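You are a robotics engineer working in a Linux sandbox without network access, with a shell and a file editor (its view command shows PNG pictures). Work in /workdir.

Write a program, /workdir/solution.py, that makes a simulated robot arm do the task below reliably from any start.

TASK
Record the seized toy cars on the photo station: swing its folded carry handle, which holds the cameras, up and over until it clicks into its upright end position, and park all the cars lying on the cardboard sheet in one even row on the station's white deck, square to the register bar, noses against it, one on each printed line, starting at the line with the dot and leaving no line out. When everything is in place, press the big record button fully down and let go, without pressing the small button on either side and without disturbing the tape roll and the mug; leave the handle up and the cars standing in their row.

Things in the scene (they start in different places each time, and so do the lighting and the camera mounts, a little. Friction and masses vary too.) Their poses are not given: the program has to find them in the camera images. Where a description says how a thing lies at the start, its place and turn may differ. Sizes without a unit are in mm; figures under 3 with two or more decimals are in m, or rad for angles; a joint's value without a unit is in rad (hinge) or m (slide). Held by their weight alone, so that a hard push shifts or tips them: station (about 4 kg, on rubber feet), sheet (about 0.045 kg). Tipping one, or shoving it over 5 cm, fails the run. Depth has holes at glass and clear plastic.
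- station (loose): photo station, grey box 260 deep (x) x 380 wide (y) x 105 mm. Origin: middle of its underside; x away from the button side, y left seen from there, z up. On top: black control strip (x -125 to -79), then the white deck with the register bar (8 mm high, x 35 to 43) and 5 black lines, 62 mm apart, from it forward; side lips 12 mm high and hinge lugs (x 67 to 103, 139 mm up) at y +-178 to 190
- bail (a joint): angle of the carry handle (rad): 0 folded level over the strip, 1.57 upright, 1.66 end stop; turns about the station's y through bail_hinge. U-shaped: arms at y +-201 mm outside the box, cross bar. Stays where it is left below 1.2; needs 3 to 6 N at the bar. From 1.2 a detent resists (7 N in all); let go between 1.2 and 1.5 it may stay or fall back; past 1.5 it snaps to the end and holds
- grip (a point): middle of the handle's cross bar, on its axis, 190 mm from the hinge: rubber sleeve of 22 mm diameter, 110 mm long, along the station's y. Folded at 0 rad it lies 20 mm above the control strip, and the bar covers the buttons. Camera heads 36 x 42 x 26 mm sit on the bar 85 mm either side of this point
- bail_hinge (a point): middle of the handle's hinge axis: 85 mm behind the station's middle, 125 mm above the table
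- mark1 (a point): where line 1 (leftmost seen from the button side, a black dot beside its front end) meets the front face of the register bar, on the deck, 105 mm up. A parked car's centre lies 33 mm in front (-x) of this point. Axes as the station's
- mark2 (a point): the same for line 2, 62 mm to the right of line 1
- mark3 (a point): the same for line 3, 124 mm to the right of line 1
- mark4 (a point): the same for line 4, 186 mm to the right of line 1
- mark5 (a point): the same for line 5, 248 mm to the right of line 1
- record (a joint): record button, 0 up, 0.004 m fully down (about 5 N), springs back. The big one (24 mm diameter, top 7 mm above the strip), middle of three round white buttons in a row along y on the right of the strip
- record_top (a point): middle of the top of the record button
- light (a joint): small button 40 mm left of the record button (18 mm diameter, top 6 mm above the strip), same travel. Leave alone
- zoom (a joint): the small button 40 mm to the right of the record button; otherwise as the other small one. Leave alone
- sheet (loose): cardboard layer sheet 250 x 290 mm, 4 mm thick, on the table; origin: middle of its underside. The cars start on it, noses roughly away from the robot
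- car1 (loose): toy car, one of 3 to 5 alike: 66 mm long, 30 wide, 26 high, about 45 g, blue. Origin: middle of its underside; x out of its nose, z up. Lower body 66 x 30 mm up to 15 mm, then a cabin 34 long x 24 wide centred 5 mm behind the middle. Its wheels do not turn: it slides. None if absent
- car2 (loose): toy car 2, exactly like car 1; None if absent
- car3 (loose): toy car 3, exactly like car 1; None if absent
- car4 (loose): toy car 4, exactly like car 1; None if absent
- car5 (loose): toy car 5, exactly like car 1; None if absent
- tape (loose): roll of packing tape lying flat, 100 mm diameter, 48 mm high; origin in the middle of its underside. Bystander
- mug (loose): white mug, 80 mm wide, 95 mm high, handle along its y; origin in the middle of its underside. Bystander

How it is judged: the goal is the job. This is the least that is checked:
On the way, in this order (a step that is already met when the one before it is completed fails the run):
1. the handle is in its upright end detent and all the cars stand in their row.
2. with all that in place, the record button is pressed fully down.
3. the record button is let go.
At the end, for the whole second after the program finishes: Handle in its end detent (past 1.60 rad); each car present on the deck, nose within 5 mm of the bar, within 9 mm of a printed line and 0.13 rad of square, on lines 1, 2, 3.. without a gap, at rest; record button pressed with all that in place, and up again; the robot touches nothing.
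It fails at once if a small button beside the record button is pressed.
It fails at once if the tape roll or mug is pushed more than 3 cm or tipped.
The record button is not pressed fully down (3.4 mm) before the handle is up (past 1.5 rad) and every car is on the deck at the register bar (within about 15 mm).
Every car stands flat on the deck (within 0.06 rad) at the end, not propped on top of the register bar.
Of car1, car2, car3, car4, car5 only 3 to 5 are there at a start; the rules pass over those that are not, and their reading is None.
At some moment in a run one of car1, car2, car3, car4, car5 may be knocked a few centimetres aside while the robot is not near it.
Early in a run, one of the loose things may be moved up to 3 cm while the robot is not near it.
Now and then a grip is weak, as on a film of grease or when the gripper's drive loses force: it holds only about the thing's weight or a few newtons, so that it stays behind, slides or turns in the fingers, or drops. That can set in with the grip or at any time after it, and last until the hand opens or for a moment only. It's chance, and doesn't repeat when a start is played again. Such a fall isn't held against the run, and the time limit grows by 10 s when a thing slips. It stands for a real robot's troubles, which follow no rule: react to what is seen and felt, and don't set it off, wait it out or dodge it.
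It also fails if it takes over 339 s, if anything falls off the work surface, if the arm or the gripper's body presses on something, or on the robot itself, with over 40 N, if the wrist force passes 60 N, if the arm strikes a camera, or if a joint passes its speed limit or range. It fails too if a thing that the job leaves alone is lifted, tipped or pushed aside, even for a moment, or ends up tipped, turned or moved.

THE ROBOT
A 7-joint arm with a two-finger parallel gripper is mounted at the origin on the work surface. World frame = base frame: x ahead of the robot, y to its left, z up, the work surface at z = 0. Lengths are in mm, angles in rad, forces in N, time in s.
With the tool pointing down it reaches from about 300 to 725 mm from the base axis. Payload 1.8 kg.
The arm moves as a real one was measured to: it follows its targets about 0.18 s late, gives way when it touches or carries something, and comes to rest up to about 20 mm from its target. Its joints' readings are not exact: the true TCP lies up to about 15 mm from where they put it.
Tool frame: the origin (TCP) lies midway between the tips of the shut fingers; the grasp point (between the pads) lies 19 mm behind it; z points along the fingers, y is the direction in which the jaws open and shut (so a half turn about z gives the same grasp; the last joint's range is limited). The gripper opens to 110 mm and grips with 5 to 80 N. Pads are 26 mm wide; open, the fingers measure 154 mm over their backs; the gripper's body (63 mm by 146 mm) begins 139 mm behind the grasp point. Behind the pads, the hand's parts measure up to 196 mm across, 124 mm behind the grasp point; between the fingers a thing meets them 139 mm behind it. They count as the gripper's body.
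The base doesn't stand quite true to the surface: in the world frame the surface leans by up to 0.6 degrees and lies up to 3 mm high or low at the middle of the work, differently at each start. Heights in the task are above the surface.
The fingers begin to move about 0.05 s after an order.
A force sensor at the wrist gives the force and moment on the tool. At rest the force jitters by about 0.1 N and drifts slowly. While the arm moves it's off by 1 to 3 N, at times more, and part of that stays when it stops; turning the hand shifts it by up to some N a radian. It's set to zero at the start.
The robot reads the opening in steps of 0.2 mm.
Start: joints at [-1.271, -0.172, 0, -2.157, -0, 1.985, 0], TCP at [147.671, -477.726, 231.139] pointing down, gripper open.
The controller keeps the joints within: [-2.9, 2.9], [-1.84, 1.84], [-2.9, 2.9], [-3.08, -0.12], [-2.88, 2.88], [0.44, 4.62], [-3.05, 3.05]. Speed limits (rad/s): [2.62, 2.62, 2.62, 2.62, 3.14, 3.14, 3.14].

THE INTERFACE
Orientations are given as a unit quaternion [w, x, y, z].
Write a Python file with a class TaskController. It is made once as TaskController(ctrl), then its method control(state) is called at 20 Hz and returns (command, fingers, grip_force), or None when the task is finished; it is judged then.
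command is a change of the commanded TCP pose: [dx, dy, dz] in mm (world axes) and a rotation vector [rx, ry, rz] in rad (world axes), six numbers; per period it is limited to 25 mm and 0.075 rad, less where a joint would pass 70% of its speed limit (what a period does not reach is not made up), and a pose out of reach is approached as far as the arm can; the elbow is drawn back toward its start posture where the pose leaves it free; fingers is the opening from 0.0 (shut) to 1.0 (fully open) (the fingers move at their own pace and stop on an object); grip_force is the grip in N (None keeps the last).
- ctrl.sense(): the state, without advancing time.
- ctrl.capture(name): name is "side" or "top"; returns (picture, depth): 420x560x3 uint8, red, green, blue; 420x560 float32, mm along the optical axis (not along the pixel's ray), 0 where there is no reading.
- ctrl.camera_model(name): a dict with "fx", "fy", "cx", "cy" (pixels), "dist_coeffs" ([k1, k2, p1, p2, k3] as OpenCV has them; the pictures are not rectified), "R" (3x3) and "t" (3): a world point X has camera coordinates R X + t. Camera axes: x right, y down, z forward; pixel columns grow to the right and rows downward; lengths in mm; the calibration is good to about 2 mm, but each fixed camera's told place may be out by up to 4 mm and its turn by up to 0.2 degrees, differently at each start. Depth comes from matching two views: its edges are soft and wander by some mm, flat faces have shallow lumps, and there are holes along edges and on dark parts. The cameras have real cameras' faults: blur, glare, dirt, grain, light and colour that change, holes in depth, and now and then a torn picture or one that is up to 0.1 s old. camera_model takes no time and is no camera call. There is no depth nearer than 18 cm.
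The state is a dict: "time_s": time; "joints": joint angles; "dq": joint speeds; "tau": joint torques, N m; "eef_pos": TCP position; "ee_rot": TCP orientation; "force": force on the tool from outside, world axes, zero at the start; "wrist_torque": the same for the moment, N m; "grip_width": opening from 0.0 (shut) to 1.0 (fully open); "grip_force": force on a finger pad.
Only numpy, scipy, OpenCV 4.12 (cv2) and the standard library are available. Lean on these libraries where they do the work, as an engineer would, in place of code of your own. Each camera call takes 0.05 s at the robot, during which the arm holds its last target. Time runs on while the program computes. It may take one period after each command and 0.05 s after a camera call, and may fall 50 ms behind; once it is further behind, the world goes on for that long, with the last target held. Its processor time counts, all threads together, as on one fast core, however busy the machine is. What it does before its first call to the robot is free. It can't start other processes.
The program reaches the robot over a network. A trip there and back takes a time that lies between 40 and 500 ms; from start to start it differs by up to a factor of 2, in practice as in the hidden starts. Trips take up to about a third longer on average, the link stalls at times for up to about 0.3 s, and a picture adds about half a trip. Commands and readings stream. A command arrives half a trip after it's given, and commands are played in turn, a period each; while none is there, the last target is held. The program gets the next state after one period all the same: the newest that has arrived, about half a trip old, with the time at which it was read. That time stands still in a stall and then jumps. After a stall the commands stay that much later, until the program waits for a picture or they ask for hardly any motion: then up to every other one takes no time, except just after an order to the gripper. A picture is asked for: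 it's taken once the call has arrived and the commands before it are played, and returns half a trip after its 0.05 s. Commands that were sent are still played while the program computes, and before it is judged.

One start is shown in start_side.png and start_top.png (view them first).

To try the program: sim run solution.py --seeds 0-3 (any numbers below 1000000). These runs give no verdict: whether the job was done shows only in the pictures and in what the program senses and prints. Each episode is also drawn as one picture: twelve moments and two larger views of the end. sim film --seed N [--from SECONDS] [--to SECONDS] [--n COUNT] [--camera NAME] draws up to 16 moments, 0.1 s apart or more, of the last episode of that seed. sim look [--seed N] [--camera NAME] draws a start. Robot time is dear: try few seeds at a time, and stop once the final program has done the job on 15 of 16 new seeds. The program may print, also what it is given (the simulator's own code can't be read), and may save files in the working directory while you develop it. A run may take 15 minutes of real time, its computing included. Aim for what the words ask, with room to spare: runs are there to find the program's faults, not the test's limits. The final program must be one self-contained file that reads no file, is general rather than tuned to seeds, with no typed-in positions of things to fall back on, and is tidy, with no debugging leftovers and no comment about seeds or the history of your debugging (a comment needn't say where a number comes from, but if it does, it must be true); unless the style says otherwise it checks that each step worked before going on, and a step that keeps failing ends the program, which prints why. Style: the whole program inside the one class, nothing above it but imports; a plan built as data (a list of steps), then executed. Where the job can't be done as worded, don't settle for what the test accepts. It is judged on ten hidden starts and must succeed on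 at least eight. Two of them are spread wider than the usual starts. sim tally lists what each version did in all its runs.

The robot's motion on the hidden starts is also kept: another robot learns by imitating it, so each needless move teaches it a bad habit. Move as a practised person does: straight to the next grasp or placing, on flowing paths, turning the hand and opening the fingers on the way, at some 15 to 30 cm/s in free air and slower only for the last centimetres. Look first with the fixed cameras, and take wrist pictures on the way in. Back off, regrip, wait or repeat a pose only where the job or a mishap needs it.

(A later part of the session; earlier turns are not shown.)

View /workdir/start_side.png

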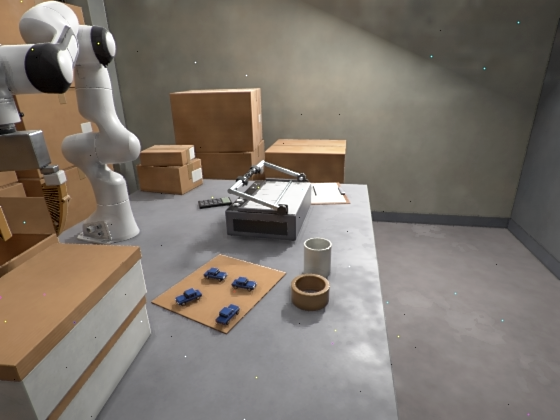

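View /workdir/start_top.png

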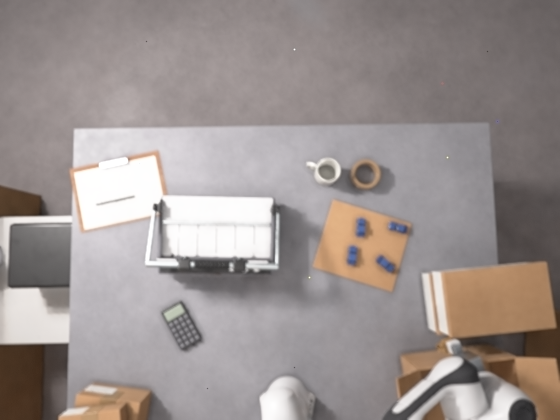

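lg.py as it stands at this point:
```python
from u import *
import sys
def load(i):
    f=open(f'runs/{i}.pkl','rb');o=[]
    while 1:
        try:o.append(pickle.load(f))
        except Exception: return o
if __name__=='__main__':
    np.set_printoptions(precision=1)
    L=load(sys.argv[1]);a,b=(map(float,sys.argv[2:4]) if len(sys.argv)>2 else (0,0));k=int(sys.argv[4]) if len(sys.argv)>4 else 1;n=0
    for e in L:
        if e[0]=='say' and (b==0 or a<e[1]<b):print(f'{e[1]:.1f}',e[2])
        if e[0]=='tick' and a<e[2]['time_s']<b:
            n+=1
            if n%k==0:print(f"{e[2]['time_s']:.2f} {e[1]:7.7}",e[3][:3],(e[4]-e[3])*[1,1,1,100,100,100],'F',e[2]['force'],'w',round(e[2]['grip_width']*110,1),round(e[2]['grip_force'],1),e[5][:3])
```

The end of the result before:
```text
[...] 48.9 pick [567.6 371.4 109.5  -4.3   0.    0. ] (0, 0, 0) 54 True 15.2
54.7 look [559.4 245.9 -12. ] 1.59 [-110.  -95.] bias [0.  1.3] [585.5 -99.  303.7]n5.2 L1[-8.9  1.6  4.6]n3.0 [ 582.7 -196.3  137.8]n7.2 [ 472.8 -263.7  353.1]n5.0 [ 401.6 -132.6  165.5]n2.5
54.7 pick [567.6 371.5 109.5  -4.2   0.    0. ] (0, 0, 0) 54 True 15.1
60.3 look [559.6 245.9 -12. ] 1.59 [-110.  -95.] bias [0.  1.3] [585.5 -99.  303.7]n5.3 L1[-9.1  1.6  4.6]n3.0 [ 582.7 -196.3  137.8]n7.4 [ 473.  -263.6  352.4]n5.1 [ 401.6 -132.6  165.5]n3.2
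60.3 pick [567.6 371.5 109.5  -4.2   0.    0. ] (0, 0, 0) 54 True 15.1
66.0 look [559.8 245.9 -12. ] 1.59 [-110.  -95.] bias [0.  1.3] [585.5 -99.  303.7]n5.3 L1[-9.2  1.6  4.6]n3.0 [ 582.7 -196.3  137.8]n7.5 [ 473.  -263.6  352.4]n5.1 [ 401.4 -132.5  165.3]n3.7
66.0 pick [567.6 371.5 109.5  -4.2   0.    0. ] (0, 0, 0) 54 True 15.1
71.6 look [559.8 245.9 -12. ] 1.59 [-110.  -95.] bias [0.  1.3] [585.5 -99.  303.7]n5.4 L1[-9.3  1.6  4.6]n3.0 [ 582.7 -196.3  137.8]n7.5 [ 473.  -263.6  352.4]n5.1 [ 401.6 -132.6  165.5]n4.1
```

```bash
cd /workdir; python3 lg.py 26519 14 17.5; python3 lg.py 26519 25.5 29.3; python3 lg.py 26519 7.5 12 3
```

View /workdir/pics/film_11_0.png

```text
14.01 move    [519.8 -47.5 204.1] [-12.3  58.9  79.7 -14.9  -1.1   4.8] F [-0.6 -0.5  0.9] w 54.0 0.0 [1.5 0.8 6.5]
14.06 move    [525.6 -52.2 192.9] [-21.1  53.1  82.  -14.9  -1.    4.7] F [-0.2  1.   0.3] w 54.0 0.0 [1.5 0.8 6.5]
14.11 move    [531.3 -56.9 181.6] [-29.1  48.   84.7 -14.9  -0.8   4.7] F [-0.2 -0.2  0.8] w 54.0 0.0 [1.5 0.8 6.5]
14.16 move    [537.1 -61.5 170.3] [-36.2  43.7  87.6 -14.9  -0.7   4.8] F [-0.8  0.6  0.2] w 54.0 0.0 [1.5 0.8 6.5]
14.21 move    [542.7 -66.1 158.9] [-41.6  40.3  91.  -14.9  -0.6   5.2] F [-0.5 -0.6  0.1] w 54.0 0.0 [1.5 0.8 6.5]
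14.26 move    [548.1 -70.5 147.4] [-44.8  37.7  94.9 -14.9  -0.5   5.8] F [-0.9 -1.2 -0.7] w 54.0 0.0 [1.5 0.8 6.5]
14.31 move    [553.2 -74.6 135.7] [-46.4  36.1  98.7 -14.9  -0.5   6.4] F [-0.5 -0.1  1.8] w 54.0 0.0 [1.5 0.8 6.5]
14.36 move    [558.  -78.5 123.8] [-46.8  35.1 101.7 -14.9  -0.5   6.9] F [-0.5 -0.9  1. ] w 54.0 0.0 [1.5 0.8 6.5]
14.41 move    [562.4 -82.1 111.6] [-46.9  34.8 103.6 -14.9  -0.6   7.4] F [ 0.6 -0.8  0.7] w 54.0 0.0 [1.5 0.8 6.5]
14.46 move    [566.6 -85.5  99.4] [-46.6  34.6 104.4 -14.8  -0.6   7.6] F [-0.4 -0.2  0.1] w 54.0 0.0 [1.5 0.8 6.5]
14.51 move    [570.4 -88.6  87.8] [-45.7  34.2 104.2 -14.7  -0.6   7.6] F [-0.2  0.3  1.6] w 54.0 0.0 [1.5 0.8 6.5]
14.56 move    [573.8 -91.4  77.2] [-44.2  33.5 102.7 -14.4  -0.6   7.5] F [0.2 0.1 0.1] w 54.0 0.0 [1.5 0.8 6.5]
14.61 move    [576.6 -93.7  68.3] [-41.8  32.2  99.4 -13.8  -0.6   7.2] F [-0.1 -0.3  0.6] w 54.0 0.0 [1.5 0.8 6.5]
14.66 move    [578.7 -95.4  61.7] [-38.7  30.   93.9 -13.   -0.6   6.8] F [-0.9 -0.   0. ] w 54.0 0.0 [1.5 0.8 6.5]
14.71 move    [580.1 -96.5  57.3] [-34.9  26.9  86.1 -11.9  -0.7   6.2] F [0.  0.2 0.2] w 54.0 0.0 [1.5 0.8 6.5]
14.76 move    [580.8 -97.1  54.9] [-30.7  23.   76.4 -10.5  -0.9   5.5] F [-0.2  0.2  0.7] w 54.0 0.0 [1.5 0.8 6.5]
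14.81 move    [581.2 -97.4  53.8] [-26.4  18.8  65.3  -8.9  -1.    4.7] F [0.5 0.9 1. ] w 54.0 0.0 [1.5 0.8 6.5]
14.86 move    [581.3 -97.5  53.5] [-22.3  14.6  53.5  -7.3  -1.1   3.9] F [-0.8 -0.7 -1.3] w 54.0 0.0 [1.5 0.8 6.5]
14.91 settle  [581.3 -97.5  53.5] [-18.4  10.8  41.8  -5.7  -1.2   3.1] F [-0.9 -1.1 -1.2] w 54.0 0.0 [1.5 0.8 6.5]
14.96 settle  [581.3 -97.5  53.5] [-15.1   7.4  30.7  -4.3  -1.3   2.3] F [-0.3 -0.6  0.1] w 54.0 0.0 [1.5 0.8 6.5]
15.01 settle  [581.3 -97.5  53.5] [-12.3   4.4  20.6  -3.1  -1.4   1.5] F [-0.3 -1.  -1.6] w 54.0 0.0 [1.5 0.8 6.5]
15.06 settle  [581.3 -97.5  53.5] [-10.1   1.9  12.1  -2.   -1.5   0.7] F [-0.   0.2 -0.6] w 54.0 0.0 [1.5 0.8 6.5]
15.11 settle  [581.3 -97.5  53.5] [-8.4  0.1  5.4 -1.2 -1.5  0.1] F [-0.   0.5 -0.9] w 54.0 0.0 [2.2 1.  6.7]
15.16 settle  [581.3 -97.5  53.5] [-7.  -0.9  0.7 -0.6 -1.4 -0.3] F [-0.4  0.3 -1.5] w 54.0 0.0 [2.8 1.2 6.8]
15.21 settle  [581.3 -97.5  53.5] [-5.9 -1.4 -2.  -0.5 -1.4 -0.6] F [-0.  -0.2 -1.2] w 54.0 0.0 [3.4 1.3 7. ]
15.26 settle  [581.3 -97.5  53.5] [-4.8 -1.5 -2.9 -0.5 -1.4 -0.6] F [-0.1  0.1 -1.1] w 54.0 0.0 [3.9 1.5 7.3]
15.31 settle  [581.3 -97.5  53.5] [-3.7 -1.5 -2.4 -0.5 -1.4 -0.4] F [-1.   0.4 -0.4] w 54.0 0.0 [4.2 1.6 7.6]
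15.36 settle  [581.3 -97.5  53.5] [-2.2 -1.6 -1.4 -0.5 -1.5 -0.2] F [ 0.1 -0.2 -0.4] w 54.0 0.0 [4.5 1.8 7.7]
15.7 sight [-1.4  2.7 -1.4 -0.   0.9 -0.6] [  2.2   1.1   3.7  -3.8  17.8 -11.4   3.4   3.6   3.6  -0.2] [554.6 246.6 -12. ]
15.41 move    [579.9 -94.7  52.1] [-0.6 -1.8 -0.4 -0.5 -1.6  0.1] F [-0.1 -0.2  0.5] w 54.0 0.0 [3.8 2.  7.3]
15.77 move    [579.9 -94.8  52. ] [ 7.  -2.   4.8 -0.7 -1.9  1.5] F [ 0.1 -0.   0.2] w 54.0 0.0 [3.1 2.2 6.8]
15.82 move    [580.  -94.9  51.6] [ 7.3 -1.9  5.4 -0.7 -1.9  1.6] F [-0.1  0.1  0.2] w 54.0 0.0 [2.4 2.4 6.3]
15.87 move    [580.1 -95.1  50.8] [ 7.3 -1.6  6.3 -0.7 -1.8  1.6] F [-0.2  0.3 -0. ] w 54.0 0.0 [1.6 2.6 5.8]
15.92 move    [580.3 -95.5  49.3] [ 7.2 -1.2  7.8 -0.7 -1.7  1.5] F [-0.3  0.1 -0.1] w 54.0 0.0 [0.9 2.8 5.3]
15.97 move    [580.5 -95.9  47.2] [ 7.  -0.6  9.9 -0.7 -1.6  1.4] F [-0.2  0.3 -0.1] w 54.0 0.0 [0.1 2.9 4.8]
16.02 move    [580.7 -96.4  44.4] [ 6.7 -0.  12.7 -0.7 -1.4  1.3] F [-0.4  0.1 -0. ] w 54.0 0.0 [-0.7  3.1  4.3]
16.07 move    [581.  -96.8  41.1] [ 6.5  0.7 15.9 -0.7 -1.2  1.2] F [-0.  -0.1 -0.1] w 54.0 0.0 [-1.4  3.2  3.8]
16.12 move    [581.1 -97.2  37.6] [ 6.4  1.3 19.3 -0.7 -1.   1.2] F [0.  0.2 0.1] w 54.0 0.0 [-2.2  3.4  3.4]
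16.17 move    [581.2 -97.4  33.8] [ 5.9  1.9 22.8 -0.7 -0.8  1.1] F [-0.1 -0.   0.3] w 54.0 0.0 [-2.9  3.4  2.9]
16.22 move    [581.3 -97.5  30.1] [ 4.7  2.5 25.8 -0.7 -0.4  0.9] F [ 0.1 -0.1  0.7] w 54.0 0.0 [-3.5  3.4  2.5]
16.27 move    [581.3 -97.5  26.4] [ 3.3  2.8 28.  -0.7 -0.1  0.7] F [-0.  -0.3  0.5] w 54.0 0.0 [-4.   3.4  2.3]
16.32 move    [581.3 -97.5  22.7] [ 1.9  2.9 29.4 -0.8  0.3  0.4] F [0.1 0.2 0.5] w 54.0 0.0 [-4.3  3.4  2.2]
16.37 move    [581.3 -97.5  19.1] [ 0.1  3.  30.  -0.8  0.7  0.1] F [-0.  -0.8  0.4] w 54.0 0.0 [-4.4  3.3  2.2]
16.42 move    [581.3 -97.5  15.9] [-1.8  3.2 29.7 -0.9  1.1 -0.4] F [-0.6 -0.8  0.6] w 54.0 0.0 [-4.3  3.1  2.3]
16.47 move    [581.3 -97.5  13.2] [-4.   3.4 28.7 -0.9  1.6 -0.8] F [-0.7  0.   0.5] w 54.0 0.0 [-3.9  2.9  2.4]
16.52 move    [581.3 -97.5  11.1] [-5.9  3.6 26.7 -0.9  2.1 -1.2] F [-0.5  0.8  0.6] w 54.0 0.0 [-3.4  2.5  2.5]
16.57 move    [581.3 -97.5   9.7] [-7.3  3.7 23.9 -0.8  2.4 -1.6] F [-0.5  0.2  0.2] w 54.0 0.0 [-2.7  2.2  2.6]
16.62 move    [581.3 -97.5   9. ] [-8.2  3.7 20.5 -0.8  2.6 -1.8] F [-0.4 -0.2 -0.3] w 54.0 0.0 [-1.9  1.8  2.6]
16.67 move    [581.3 -97.5   8.6] [-8.8  3.7 16.7 -0.7  2.7 -1.9] F [-0.3  0.4  0.5] w 54.0 0.0 [-1.1  1.5  2.6]
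16.72 move    [581.3 -97.5   8.5] [-9.1  3.7 12.7 -0.6  2.8 -2.1] F [-0.3  0.9 -0.1] w 54.0 0.0 [-0.3  1.1  2.6]
16.77 settle  [581.3 -97.5   8.5] [-9.2  3.6  8.8 -0.6  2.8 -2.1] F [-0.6  0.1 -0.1] w 54.0 0.0 [0.5 0.7 2.6]
16.82 settle  [581.3 -97.5   8.5] [-9.1  3.5  5.3 -0.6  2.7 -2.1] F [0.  0.4 0.2] w 54.0 0.0 [1.3 0.4 2.6]
16.87 settle  [581.3 -97.5   8.5] [-8.7  3.3  2.3 -0.6  2.6 -2.1] F [ 0.1 -0.  -0.2] w 54.0 0.0 [2.1 0.  2.6]
16.92 settle  [581.3 -97.5   8.5] [-8.1  3.  -0.3 -0.6  2.5 -2. ] F [-0.2  0.1 -0.7] w 54.0 0.0 [ 2.9 -0.3  2.6]
16.97 hold    [573.7 -94.6   6.5] [0. 0. 0. 0. 0. 0.] F [-3.2  0.4  6.6] w 54.0 4.3 [ 2.9 -0.3  2.6]
17.02 hold    [573.7 -94.6   6.5] [0.1 0.  0.  0.  0.  0.1] F [-3.3  0.4  5.6] w 54.0 2.7 [ 2.9 -0.3  2.6]
17.07 hold    [573.7 -94.6   6.5] [ 0.6 -0.2  0.4  0.  -0.1  0.2] F [-1.9  0.   3. ] w 54.0 1.2 [ 2.9 -0.3  2.6]
17.12 move    [573.7 -94.6   6.5] [ 1.4 -0.6  0.4  0.  -0.3  0.4] F [-2.   0.6  2.9] w 54.0 1.1 [ 3.6 -0.5  2.8]
17.17 move    [573.7 -94.6   6.8] [ 2.2 -1.1  0.1  0.1 -0.5  0.6] F [-2.   0.4  2.5] w 54.0 1.0 [ 4.1 -0.7  3. ]
17.22 move    [573.7 -94.6   7.6] [ 3.1 -1.5 -0.8  0.1 -0.8  0.8] F [-1.9  0.3  2.1] w 54.0 1.1 [ 4.5 -0.8  3.1]
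17.27 move    [573.8 -94.7   9.3] [ 3.1 -1.4 -2.6  0.1 -0.7  0.9] F [-1.3 -0.2  2.8] w 54.0 1.3 [ 4.5 -0.7  3.2]
17.32 move    [573.9 -94.7  12.4] [ 3.  -1.4 -5.8  0.1 -0.6  0.9] F [-1.2 -0.4  3.1] w 54.0 1.7 [ 4.4 -0.7  3.2]
17.37 move    [574.  -94.7  16.8] [  2.8  -1.4 -10.3   0.   -0.6   0.9] F [-1.1  0.   3.6] w 54.0 1.9 [ 4.4 -0.6  3.3]
17.42 move    [574.2 -94.8  22.6] [  2.6  -1.3 -16.    0.1  -0.6   0.9] F [-0.9 -0.2  3.8] w 54.0 2.0 [ 4.3 -0.6  3.4]
17.47 move    [574.  -94.8  29.3] [  2.7  -1.3 -22.8   0.1  -0.6   0.9] F [-0.7 -0.4  3.7] w 54.0 1.9 [ 4.3 -0.5  3.4]
25.54 move    [536.8 265.  152. ] [ -12.2 -107.4   -1.3    6.2   -1.     2. ] F [ 0.1 -0.6 -1.3] w 27.6 25.0 [7.7 1.1 3.9]
25.59 move    [538.4 278.4 152. ] [ -12.4 -107.7   -1.3    6.2   -1.     2. ] F [ 0.2 -0.8 -1.1] w 27.6 25.0 [7.7 1.1 3.9]
25.64 move    [540.1 291.7 151.9] [ -12.7 -108.    -1.2    6.2   -0.9    2. ] F [-1.2 -0.  -0.9] w 27.6 25.0 [7.7 1.1 3.9]
25.69 move    [542.  305.  151.7] [ -13.3 -108.2   -0.9    6.2   -0.9    2. ] F [-2.4 -0.1 -0.1] w 27.6 25.0 [7.7 1.1 3.9]
25.74 move    [544.4 318.2 151.1] [ -14.2 -108.3   -0.1    6.2   -0.9    2. ] F [-1.4  0.2  0.5] w 27.6 25.0 [7.7 1.1 3.9]
25.79 move    [547.1 330.7 150.1] [ -15.6 -107.9    1.     6.2   -0.9    2. ] F [-1.   0.2 -1. ] w 27.6 25.0 [7.7 1.1 3.9]
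25.84 move    [550.3 342.2 148.4] [ -17.3 -106.3    2.8    6.2   -0.9    1.9] F [-0.5 -0.7  0.1] w 27.6 25.0 [7.7 1.1 3.9]
25.89 move    [553.6 352.1 146.2] [ -19.2 -103.     5.1    6.    -0.9    1.9] F [-0.8  0.6 -0.6] w 27.6 25.0 [7.7 1.1 3.9]
25.94 move    [556.7 359.7 143.4] [-20.9 -97.7   8.    5.8  -0.8   1.9] F [-0.3 -0.2 -0.5] w 27.6 25.0 [7.7 1.1 3.9]
25.99 move    [559.4 365.  140.2] [-22.1 -89.9  11.2   5.5  -0.8   1.9] F [-1.9 -0.1  0. ] w 27.6 25.0 [7.7 1.1 3.9]
26.04 move    [561.5 368.2 136.8] [-22.7 -80.1  14.5   5.1  -0.8   1.9] F [-1.4 -1.4 -0.5] w 27.6 25.0 [7.7 1.1 3.9]
26.09 move    [563.  369.7 133.2] [-22.4 -68.7  17.9   4.6  -0.8   1.8] F [-1.1 -0.5  0.5] w 27.6 25.0 [7.7 1.1 3.9]
26.14 move    [564.2 370.2 129.6] [-21.5 -56.7  21.1   4.1  -0.8   1.8] F [ 0.2 -0.1 -1.3] w 27.6 25.0 [7.7 1.1 3.9]
26.19 move    [565.1 370.1 126. ] [-20.1 -44.5  23.9   3.6  -0.8   1.8] F [-1.9  0.  -1.1] w 27.6 25.0 [7.7 1.1 3.9]
26.24 move    [566.  370.  122.6] [-18.4 -33.   25.9   3.1  -0.7   1.8] F [-1.6  0.4  0.9] w 27.6 25.0 [7.7 1.1 3.9]
26.29 move    [566.8 369.9 119.5] [-16.4 -22.6  27.    2.7  -0.7   1.9] F [-1.   1.4  0.1] w 27.6 25.0 [7.7 1.1 3.9]
26.34 move    [567.4 369.9 116.9] [-14.  -13.6  26.8   2.4  -0.6   2.1] F [-0.7  0.5  0.1] w 27.6 25.0 [7.7 1.1 3.9]
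26.39 move    [567.9 369.8 114.9] [-11.1  -6.4  25.4   2.2  -0.6   2.3] F [ 0.2 -0.   0.3] w 27.6 25.0 [7.7 1.1 3.9]
26.44 move    [568.3 369.8 113.6] [-8.6 -1.4 22.8  2.  -0.4  2.5] F [-0.2  0.7 -0.3] w 27.6 25.0 [7.8 1.  4. ]
26.49 move    [568.5 369.7 112.9] [-6.5  1.3 19.2  2.1 -0.1  2.5] F [-0.   1.4  0.4] w 27.6 25.0 [7.9 0.9 4.1]
26.54 move    [568.6 369.7 112.6] [-5.   2.1 15.1  2.   0.3  2.4] F [ 0.1  1.1 -0.7] w 27.6 25.0 [8.  0.7 4.1]
26.59 move    [568.6 369.7 112.5] [-4.   1.7 10.7  1.8  0.7  2.2] F [-0.8  0.3 -0.1] w 27.6 25.0 [8.2 0.6 4.2]
26.64 settle  [568.6 369.7 112.5] [-3.4  0.6  6.4  1.6  1.1  1.9] F [-0.6  0.7 -0.6] w 27.6 25.0 [8.3 0.6 4.2]
26.69 settle  [568.6 369.7 112.5] [-2.8 -0.6  2.5  1.3  1.4  1.7] F [-0.5  0.5 -0.9] w 27.6 25.0 [8.5 0.6 4.2]
26.74 settle  [568.6 369.7 112.5] [-2.3 -1.8 -0.9  1.2  1.6  1.5] F [-0.8 -0.6 -1. ] w 27.6 25.0 [8.7 0.8 4.4]
26.79 settle  [568.6 369.7 112.5] [-1.5 -2.1 -2.3  1.1  1.6  1.4] F [-3.2 -1.   4.3] w 27.6 25.0 [8.9 1.  4.7]
26.84 settle  [568.6 369.7 112.5] [-0.5 -1.9 -1.8  1.1  1.4  1.3] F [-0.8  0.2  0.2] w 27.6 25.0 [8.9 1.2 4.9]
26.89 settle  [568.6 369.7 112.5] [ 0.1 -2.  -1.8  1.1  1.2  1.2] F [-0.6  0.1 -0.2] w 27.6 25.0 [8.9 1.4 5.1]
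26.92 settle  [568.6 369.7 112.5] [ 0.2 -2.  -2.   1.1  1.2  1.1] F [-0.9 -0.   0.5] w 27.6 25.0 [8.9 1.6 5.3]
26.92 settle  [568.6 369.7 112.5] [ 0.2 -2.  -2.   1.1  1.2  1.1] F [-0.9 -0.   0.5] w 27.6 25.0 [8.9 1.6 5.3]
26.92 settle  [568.6 369.7 112.5] [ 0.2 -2.  -2.   1.1  1.2  1.1] F [-0.9 -0.   0.5] w 27.6 25.0 [8.9 1.6 5.3]
26.92 settle  [568.6 369.7 112.5] [ 0.2 -2.  -2.   1.1  1.2  1.1] F [-0.9 -0.   0.5] w 27.6 25.0 [8.9 1.6 5.3]
27.14 settle  [568.6 369.7 112.5] [ 1.  -1.4 -2.   1.4  0.6  0.6] F [-0.5 -0.2 -0.6] w 27.6 25.0 [8.8 1.8 5.5]
27.19 settle  [568.6 369.7 112.5] [ 1.  -1.2 -2.1  1.4  0.5  0.5] F [-0.9 -0.2  0.6] w 27.6 25.0 [8.7 1.9 5.7]
27.24 feel    [568.6 369.7 111.7] [ 1.  -1.  -1.3  1.5  0.5  0.4] F [-0.7  0.2 -0.3] w 27.6 25.0 [8.7 1.9 5.7]
27.29 feel    [568.6 369.7 110.9] [ 1.  -0.8 -0.5  1.5  0.4  0.4] F [-0.6  0.  -0.2] w 27.6 25.0 [8.7 1.9 5.7]
27.34 feel    [568.6 369.7 110.1] [ 1.1 -0.9  0.4  1.5  0.4  0.4] F [-0.5  0.1 -0.2] w 27.6 25.0 [8.7 1.9 5.7]
27.39 feel    [568.6 369.7 109.3] [ 1.3 -0.9  1.2  1.5  0.3  0.3] F [-0.6  0.  -0.7] w 27.6 25.0 [8.7 1.9 5.7]
27.44 feel    [568.6 369.7 108.5] [ 1.5 -1.1  2.1  1.5  0.3  0.3] F [-0.7 -0.1 -0.4] w 27.6 25.0 [8.7 1.9 5.7]
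27.49 feel    [568.6 369.7 107.7] [ 1.8 -1.1  3.   1.5  0.1  0.2] F [-0.4  0.2 -0.1] w 27.6 25.0 [8.7 1.9 5.7]
27.54 feel    [568.6 369.7 106.9] [ 2.  -1.   4.   1.5  0.   0.1] F [-0.4 -0.  -0.4] w 27.6 25.0 [8.7 1.9 5.7]
27.59 feel    [568.6 369.7 106.1] [ 2.2 -0.9  4.9  1.6 -0.1  0.1] F [-0.6  0.2 -0.2] w 27.6 25.0 [8.7 1.9 5.7]
27.64 feel    [568.6 369.7 105.3] [ 2.5 -0.8  5.9  1.6 -0.2 -0. ] F [-0.8  0.  -0.4] w 27.6 25.0 [8.7 1.9 5.7]
27.69 feel    [568.6 369.7 104.5] [ 2.7 -0.8  6.9  1.6 -0.3 -0.1] F [-0.7 -0.1 -0.7] w 27.6 25.0 [8.7 1.9 5.7]
27.74 feel    [568.6 369.7 103.7] [ 2.7 -0.8  7.6  1.7 -0.4 -0.2] F [-1.2 -0.2 -0.2] w 27.6 25.0 [8.7 1.9 5.7]
27.79 feel    [568.6 369.7 102.9] [ 2.6 -0.9  8.   1.7 -0.4 -0.3] F [-0.7  0.2 -0.1] w 27.6 25.0 [8.7 1.9 5.7]
27.8 feel [ 0  0 -1] True [ -3.4 123.3 110.3] [-1.8 -0.1  5.7] 27.6
27.84 feel    [569.4 369.6 109.3] [ 1.7 -0.9  1.   1.7 -0.4 -0.4] F [-1.8 -0.1  5.7] w 27.6 25.0 [8.7 1.9 5.7]
27.89 feel    [570.2 369.5 109.3] [ 1.  -0.9  1.   1.7 -0.4 -0.5] F [-1.3  0.2  3.1] w 27.6 25.0 [8.7 1.9 5.7]
27.94 feel    [571.  369.4 109.3] [ 0.3 -0.8  1.   1.8 -0.5 -0.6] F [-1.6 -0.3  3.5] w 27.6 25.0 [8.7 1.9 5.7]
27.99 feel    [571.8 369.3 109.3] [-0.5 -0.7  1.   1.8 -0.6 -0.7] F [-2.  -0.2  4.4] w 27.6 25.0 [8.7 1.9 5.7]
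28.04 feel    [572.5 369.2 109.3] [-1.3 -0.6  1.   1.8 -0.6 -0.7] F [-2.2 -0.4  5.3] w 27.6 25.0 [8.7 1.9 5.7]
28.09 feel    [573.3 369.1 109.3] [-2.  -0.5  0.9  1.8 -0.7 -0.8] F [-2.5 -0.4  5.6] w 27.6 25.0 [8.7 1.9 5.7]
28.14 feel    [574.1 369.  109.3] [-2.8 -0.4  0.9  1.9 -0.7 -0.8] F [-2.8 -0.5  6.4] w 27.6 25.0 [8.7 1.9 5.7]
28.19 feel    [574.9 369.  109.3] [-3.6 -0.3  0.9  1.8 -0.7 -0.9] F [-3.3 -0.9  7.2] w 27.6 25.0 [8.7 1.9 5.7]
28.24 feel    [575.7 368.9 109.3] [-4.4 -0.2  0.8  1.8 -0.7 -0.9] F [-3.3 -1.   7.6] w 27.6 25.0 [8.7 1.9 5.7]
28.29 feel    [576.5 368.8 109.3] [-5.2 -0.1  0.9  1.8 -0.8 -0.9] F [-3.4 -0.9  8.3] w 27.6 25.0 [8.7 1.9 5.7]
28.34 feel    [577.3 368.7 109.3] [-5.7  0.2  1.3  1.7 -0.8 -0.9] F [-3.2 -0.  -0.2] w 27.6 25.0 [8.7 1.9 5.7]
28.39 feel    [578.1 368.6 109.3] [-6.5  0.4  1.4  1.6 -0.8 -0.8] F [-2.7  0.  -0.4] w 27.6 25.0 [8.7 1.9 5.7]
28.44 feel    [578.9 368.5 109.3] [-7.4  0.4  1.2  1.5 -0.7 -0.9] F [-2.4  0.2  0.3] w 27.6 25.0 [8.7 1.9 5.7]
28.49 feel    [579.7 368.4 109.3] [-8.1  0.5  1.1  1.4 -0.7 -0.9] F [-2.5  0.3  0.6] w 27.6 25.0 [8.7 1.9 5.7]
28.54 feel    [580.5 368.3 109.3] [-8.9  0.7  1.1  1.3 -0.7 -0.8] F [-2.8  0.2  1.2] w 27.6 25.0 [8.7 1.9 5.7]
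28.59 feel    [581.3 368.2 109.3] [-9.6  0.8  1.1  1.2 -0.6 -0.8] F [-3.2  0.3  1.3] w 27.6 25.0 [8.7 1.9 5.7]
28.64 feel    [582.1 368.1 109.3] [-10.4   0.9   1.1   1.1  -0.5  -0.8] F [-3.5  0.4  1.5] w 27.6 25.0 [8.7 1.9 5.7]
28.69 feel    [582.9 368.  109.3] [-11.2   1.    1.2   1.   -0.4  -0.9] F [-3.7  0.4  1.7] w 27.6 25.0 [8.7 1.9 5.7]
28.74 feel    [583.7 367.9 109.3] [-11.9   1.1   1.2   0.9  -0.3  -0.9] F [-4.1  0.4  1.8] w 27.6 25.0 [8.7 1.9 5.7]
28.79 feel    [584.5 367.8 109.3] [-12.7   1.2   1.2   0.8  -0.1  -0.9] F [-4.1  0.5  1.9] w 27.6 25.0 [8.7 1.9 5.7]
28.84 feel    [585.3 367.7 109.3] [-13.4   1.4   1.3   0.7  -0.   -1. ] F [-4.4  0.5  1.7] w 27.6 25.0 [8.7 1.9 5.7]
28.89 feel    [586.  367.6 109.3] [-14.2   1.5   1.3   0.6   0.1  -1. ] F [-4.6  0.4  2.1] w 27.6 25.0 [8.7 1.9 5.7]
28.94 feel    [586.8 367.5 109.3] [-15.    1.6   1.4   0.5   0.2  -1. ] F [-4.8  0.6  2.3] w 27.6 25.0 [8.7 1.9 5.7]
28.99 feel    [587.6 367.4 109.3] [-15.7   1.7   1.4   0.4   0.4  -1.1] F [-5.   0.4  2.4] w 27.6 25.0 [8.7 1.9 5.7]
29.0 feel [ 1.  -0.1  0. ] True [ -2.6 123.8 110.7] [-5.4  0.5  2.4] 27.6
29.04 hold    [573.  369.2 109.3] [-1.  -0.   1.4  0.3  0.5 -1.1] F [-5.4  0.5  2.4] w 27.6 25.0 [8.7 1.9 5.7]
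29.09 hold    [573.  369.2 109.3] [-1.  -0.   1.5  0.2  0.6 -1.1] F [-5.6  0.4  2.3] w 27.6 25.0 [8.7 1.9 5.7]
29.14 hold    [573.  369.2 109.3] [-1.   0.   1.5  0.1  0.8 -1.2] F [-5.7  0.3  2.5] w 27.6 25.0 [8.7 1.9 5.7]
29.19 move    [573.  369.2 109.3] [-0.9  0.   1.6  0.   0.9 -1.2] F [-6.3  0.2  2.6] w 27.6 25.0 [7.9 1.8 5.4]
7.64 hold    [452.5 258.9 133. ] [-0.7  1.5  1.7  0.  -0.  -0.7] F [ 0.2  0.  -0.5] w 64.0 0.0 [3.1 3.  6.4]
7.79 hold    [452.5 258.9 133. ] [-1.2  0.9  0.   0.  -0.1 -0.6] F [ 0.3  0.2 -0.2] w 64.0 0.0 [3.1 3.  6.4]
7.94 hold    [452.5 258.9 133. ] [-0.7  0.7 -0.1  0.  -0.1 -0.5] F [0.3 0.2 0.2] w 47.0 0.0 [3.1 3.  6.4]
8.1 closed 19.2 25.000117924064398 [ 0.1  0.6 -0.3  0.  -0.1 -0.2] [ 0.6 -0.1  0. ]
8.09 move    [452.5 258.9 133. ] [ 0.1  0.6 -0.3  0.  -0.1 -0.2] F [ 0.6 -0.1  0. ] w 19.2 25.0 [3.1 3.  6.4]
8.24 move    [453.2 258.8 136. ] [-0.6  0.6 -3.3  0.  -0.1 -0.2] F [ 0.7  0.3 -0.4] w 19.2 25.0 [3.1 3.  6.4]
8.39 move    [456.5 258.4 149.7] [ -3.9   1.  -16.9   0.   -0.1  -0.2] F [ 0.7  0.1 -0.6] w 19.2 25.0 [3.1 3.  6.4]
8.54 move    [463.4 257.5 171.4] [-10.8   1.9 -38.5   0.   -0.1  -0.2] F [ 1.1  0.4 -2. ] w 19.2 25.0 [3.1 3.  6.4]
8.69 move    [473.3 256.4 193.1] [-20.2   3.2 -59.    0.1  -0.1  -0.1] F [-0.8 -0.5 -5.3] w 19.2 25.0 [3.1 3.  6.4]
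8.84 move    [485.7 254.9 213.4] [-30.9   4.3 -69.7  -0.1  -0.3  -0.3] F [-0.9  0.4 -7.8] w 19.2 25.0 [3.1 3.  6.4]
8.99 move    [500.7 253.1 232. ] [-41.4   5.2 -69.8  -0.2  -0.7  -1.2] F [-1.4  0.3 -5.8] w 19.2 25.0 [3.1 3.  6.4]
9.14 move    [517.9 251.  248.4] [-51.3   6.1 -65.8  -0.2  -0.9  -2.9] F [-0.5  1.7 -6.6] w 19.2 25.0 [3.1 3.  6.4]
9.29 move    [537.1 248.7 262.4] [-59.9   7.1 -57.9  -0.3  -0.5  -5.7] F [-1.1  1.8 -7. ] w 19.2 25.0 [3.1 3.  6.4]
9.44 move    [557.8 246.2 273.9] [-68.1   8.  -49.8  -0.4  -0.2  -9.3] F [-3.4  2.2 -3.7] w 19.2 25.0 [3.1 3.  6.4]
9.59 move    [578.2 243.7 282.5] [-75.1   8.7 -41.8  -0.5  -0.3 -12.1] F [-4.6  1.1 -2.3] w 19.2 25.0 [3.1 3.  6.4]
9.74 move    [595.8 241.6 287.9] [-76.4   8.9 -31.1  -0.5  -0.3 -12.6] F [-8.5  0.1  0.5] w 19.2 25.0 [3.1 3.  6.4]
9.89 move    [611.9 239.6 291.4] [-73.7   8.5 -19.1  -0.5  -0.2 -11.8] F [-9.   0.9  1.8] w 19.2 25.1 [3.1 3.  6.4]
10.04 move    [628.1 237.7 293.4] [-73.1   8.4 -10.1  -0.5  -0.2 -11.9] F [-8.3  1.8  3.4] w 19.2 25.0 [3.1 3.  6.4]
10.19 move    [643.9 235.8 294.3] [-72.2   8.3  -2.2  -0.6  -0.2 -11.7] F [-9.1  1.8  6.5] w 19.2 25.0 [3.1 3.  6.4]
10.34 move    [654.6 234.5 294.4] [-68.2   7.8   4.1  -0.6  -0.  -10.8] F [-10.9   0.2   7.4] w 19.2 25.0 [3.1 3.  6.4]
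10.49 move    [657.6 234.1 294.3] [-56.3   6.3   9.2  -0.5   0.1  -8.2] F [-9.9 -0.3  9.7] w 19.2 25.0 [3.1 3.  6.4]
10.64 hold    [657.6 234.1 294.3] [-35.7   4.   12.2  -0.6   0.5  -4. ] F [-6.6 -1.1  9. ] w 19.2 25.0 [3.1 3.  6.4]
10.79 hold    [657.6 234.1 294.3] [-16.    1.9  12.1  -0.7   1.   -0.6] F [-4.3 -0.8  8.3] w 19.2 25.0 [3.1 3.  6.4]
10.94 hold    [657.6 234.1 294.3] [-7.3  1.  11.5 -0.8  1.1  0.6] F [-1.6 -0.2  6.8] w 19.2 25.0 [3.1 3.  6.4]
11.09 hold    [651.  235.1 305.7] [ 0.2 -0.1 -0.   0.  -0.1  0.1] F [-1.6 -0.   6. ] w 19.2 25.0 [3.1 3.  6.4]
11.24 hold    [651.  235.1 305.7] [ 0.3 -0.1 -0.1  0.  -0.2  0.1] F [-0.3  0.3  0.9] w 22.1 0.1 [3.1 3.  6.4]
11.39 move    [651.  235.1 305.7] [ 0.3  0.3 -0.7 -0.2 -0.1  0.1] F [0.4 0.  0.4] w 56.7 0.0 [3.1 2.9 6.4]
```

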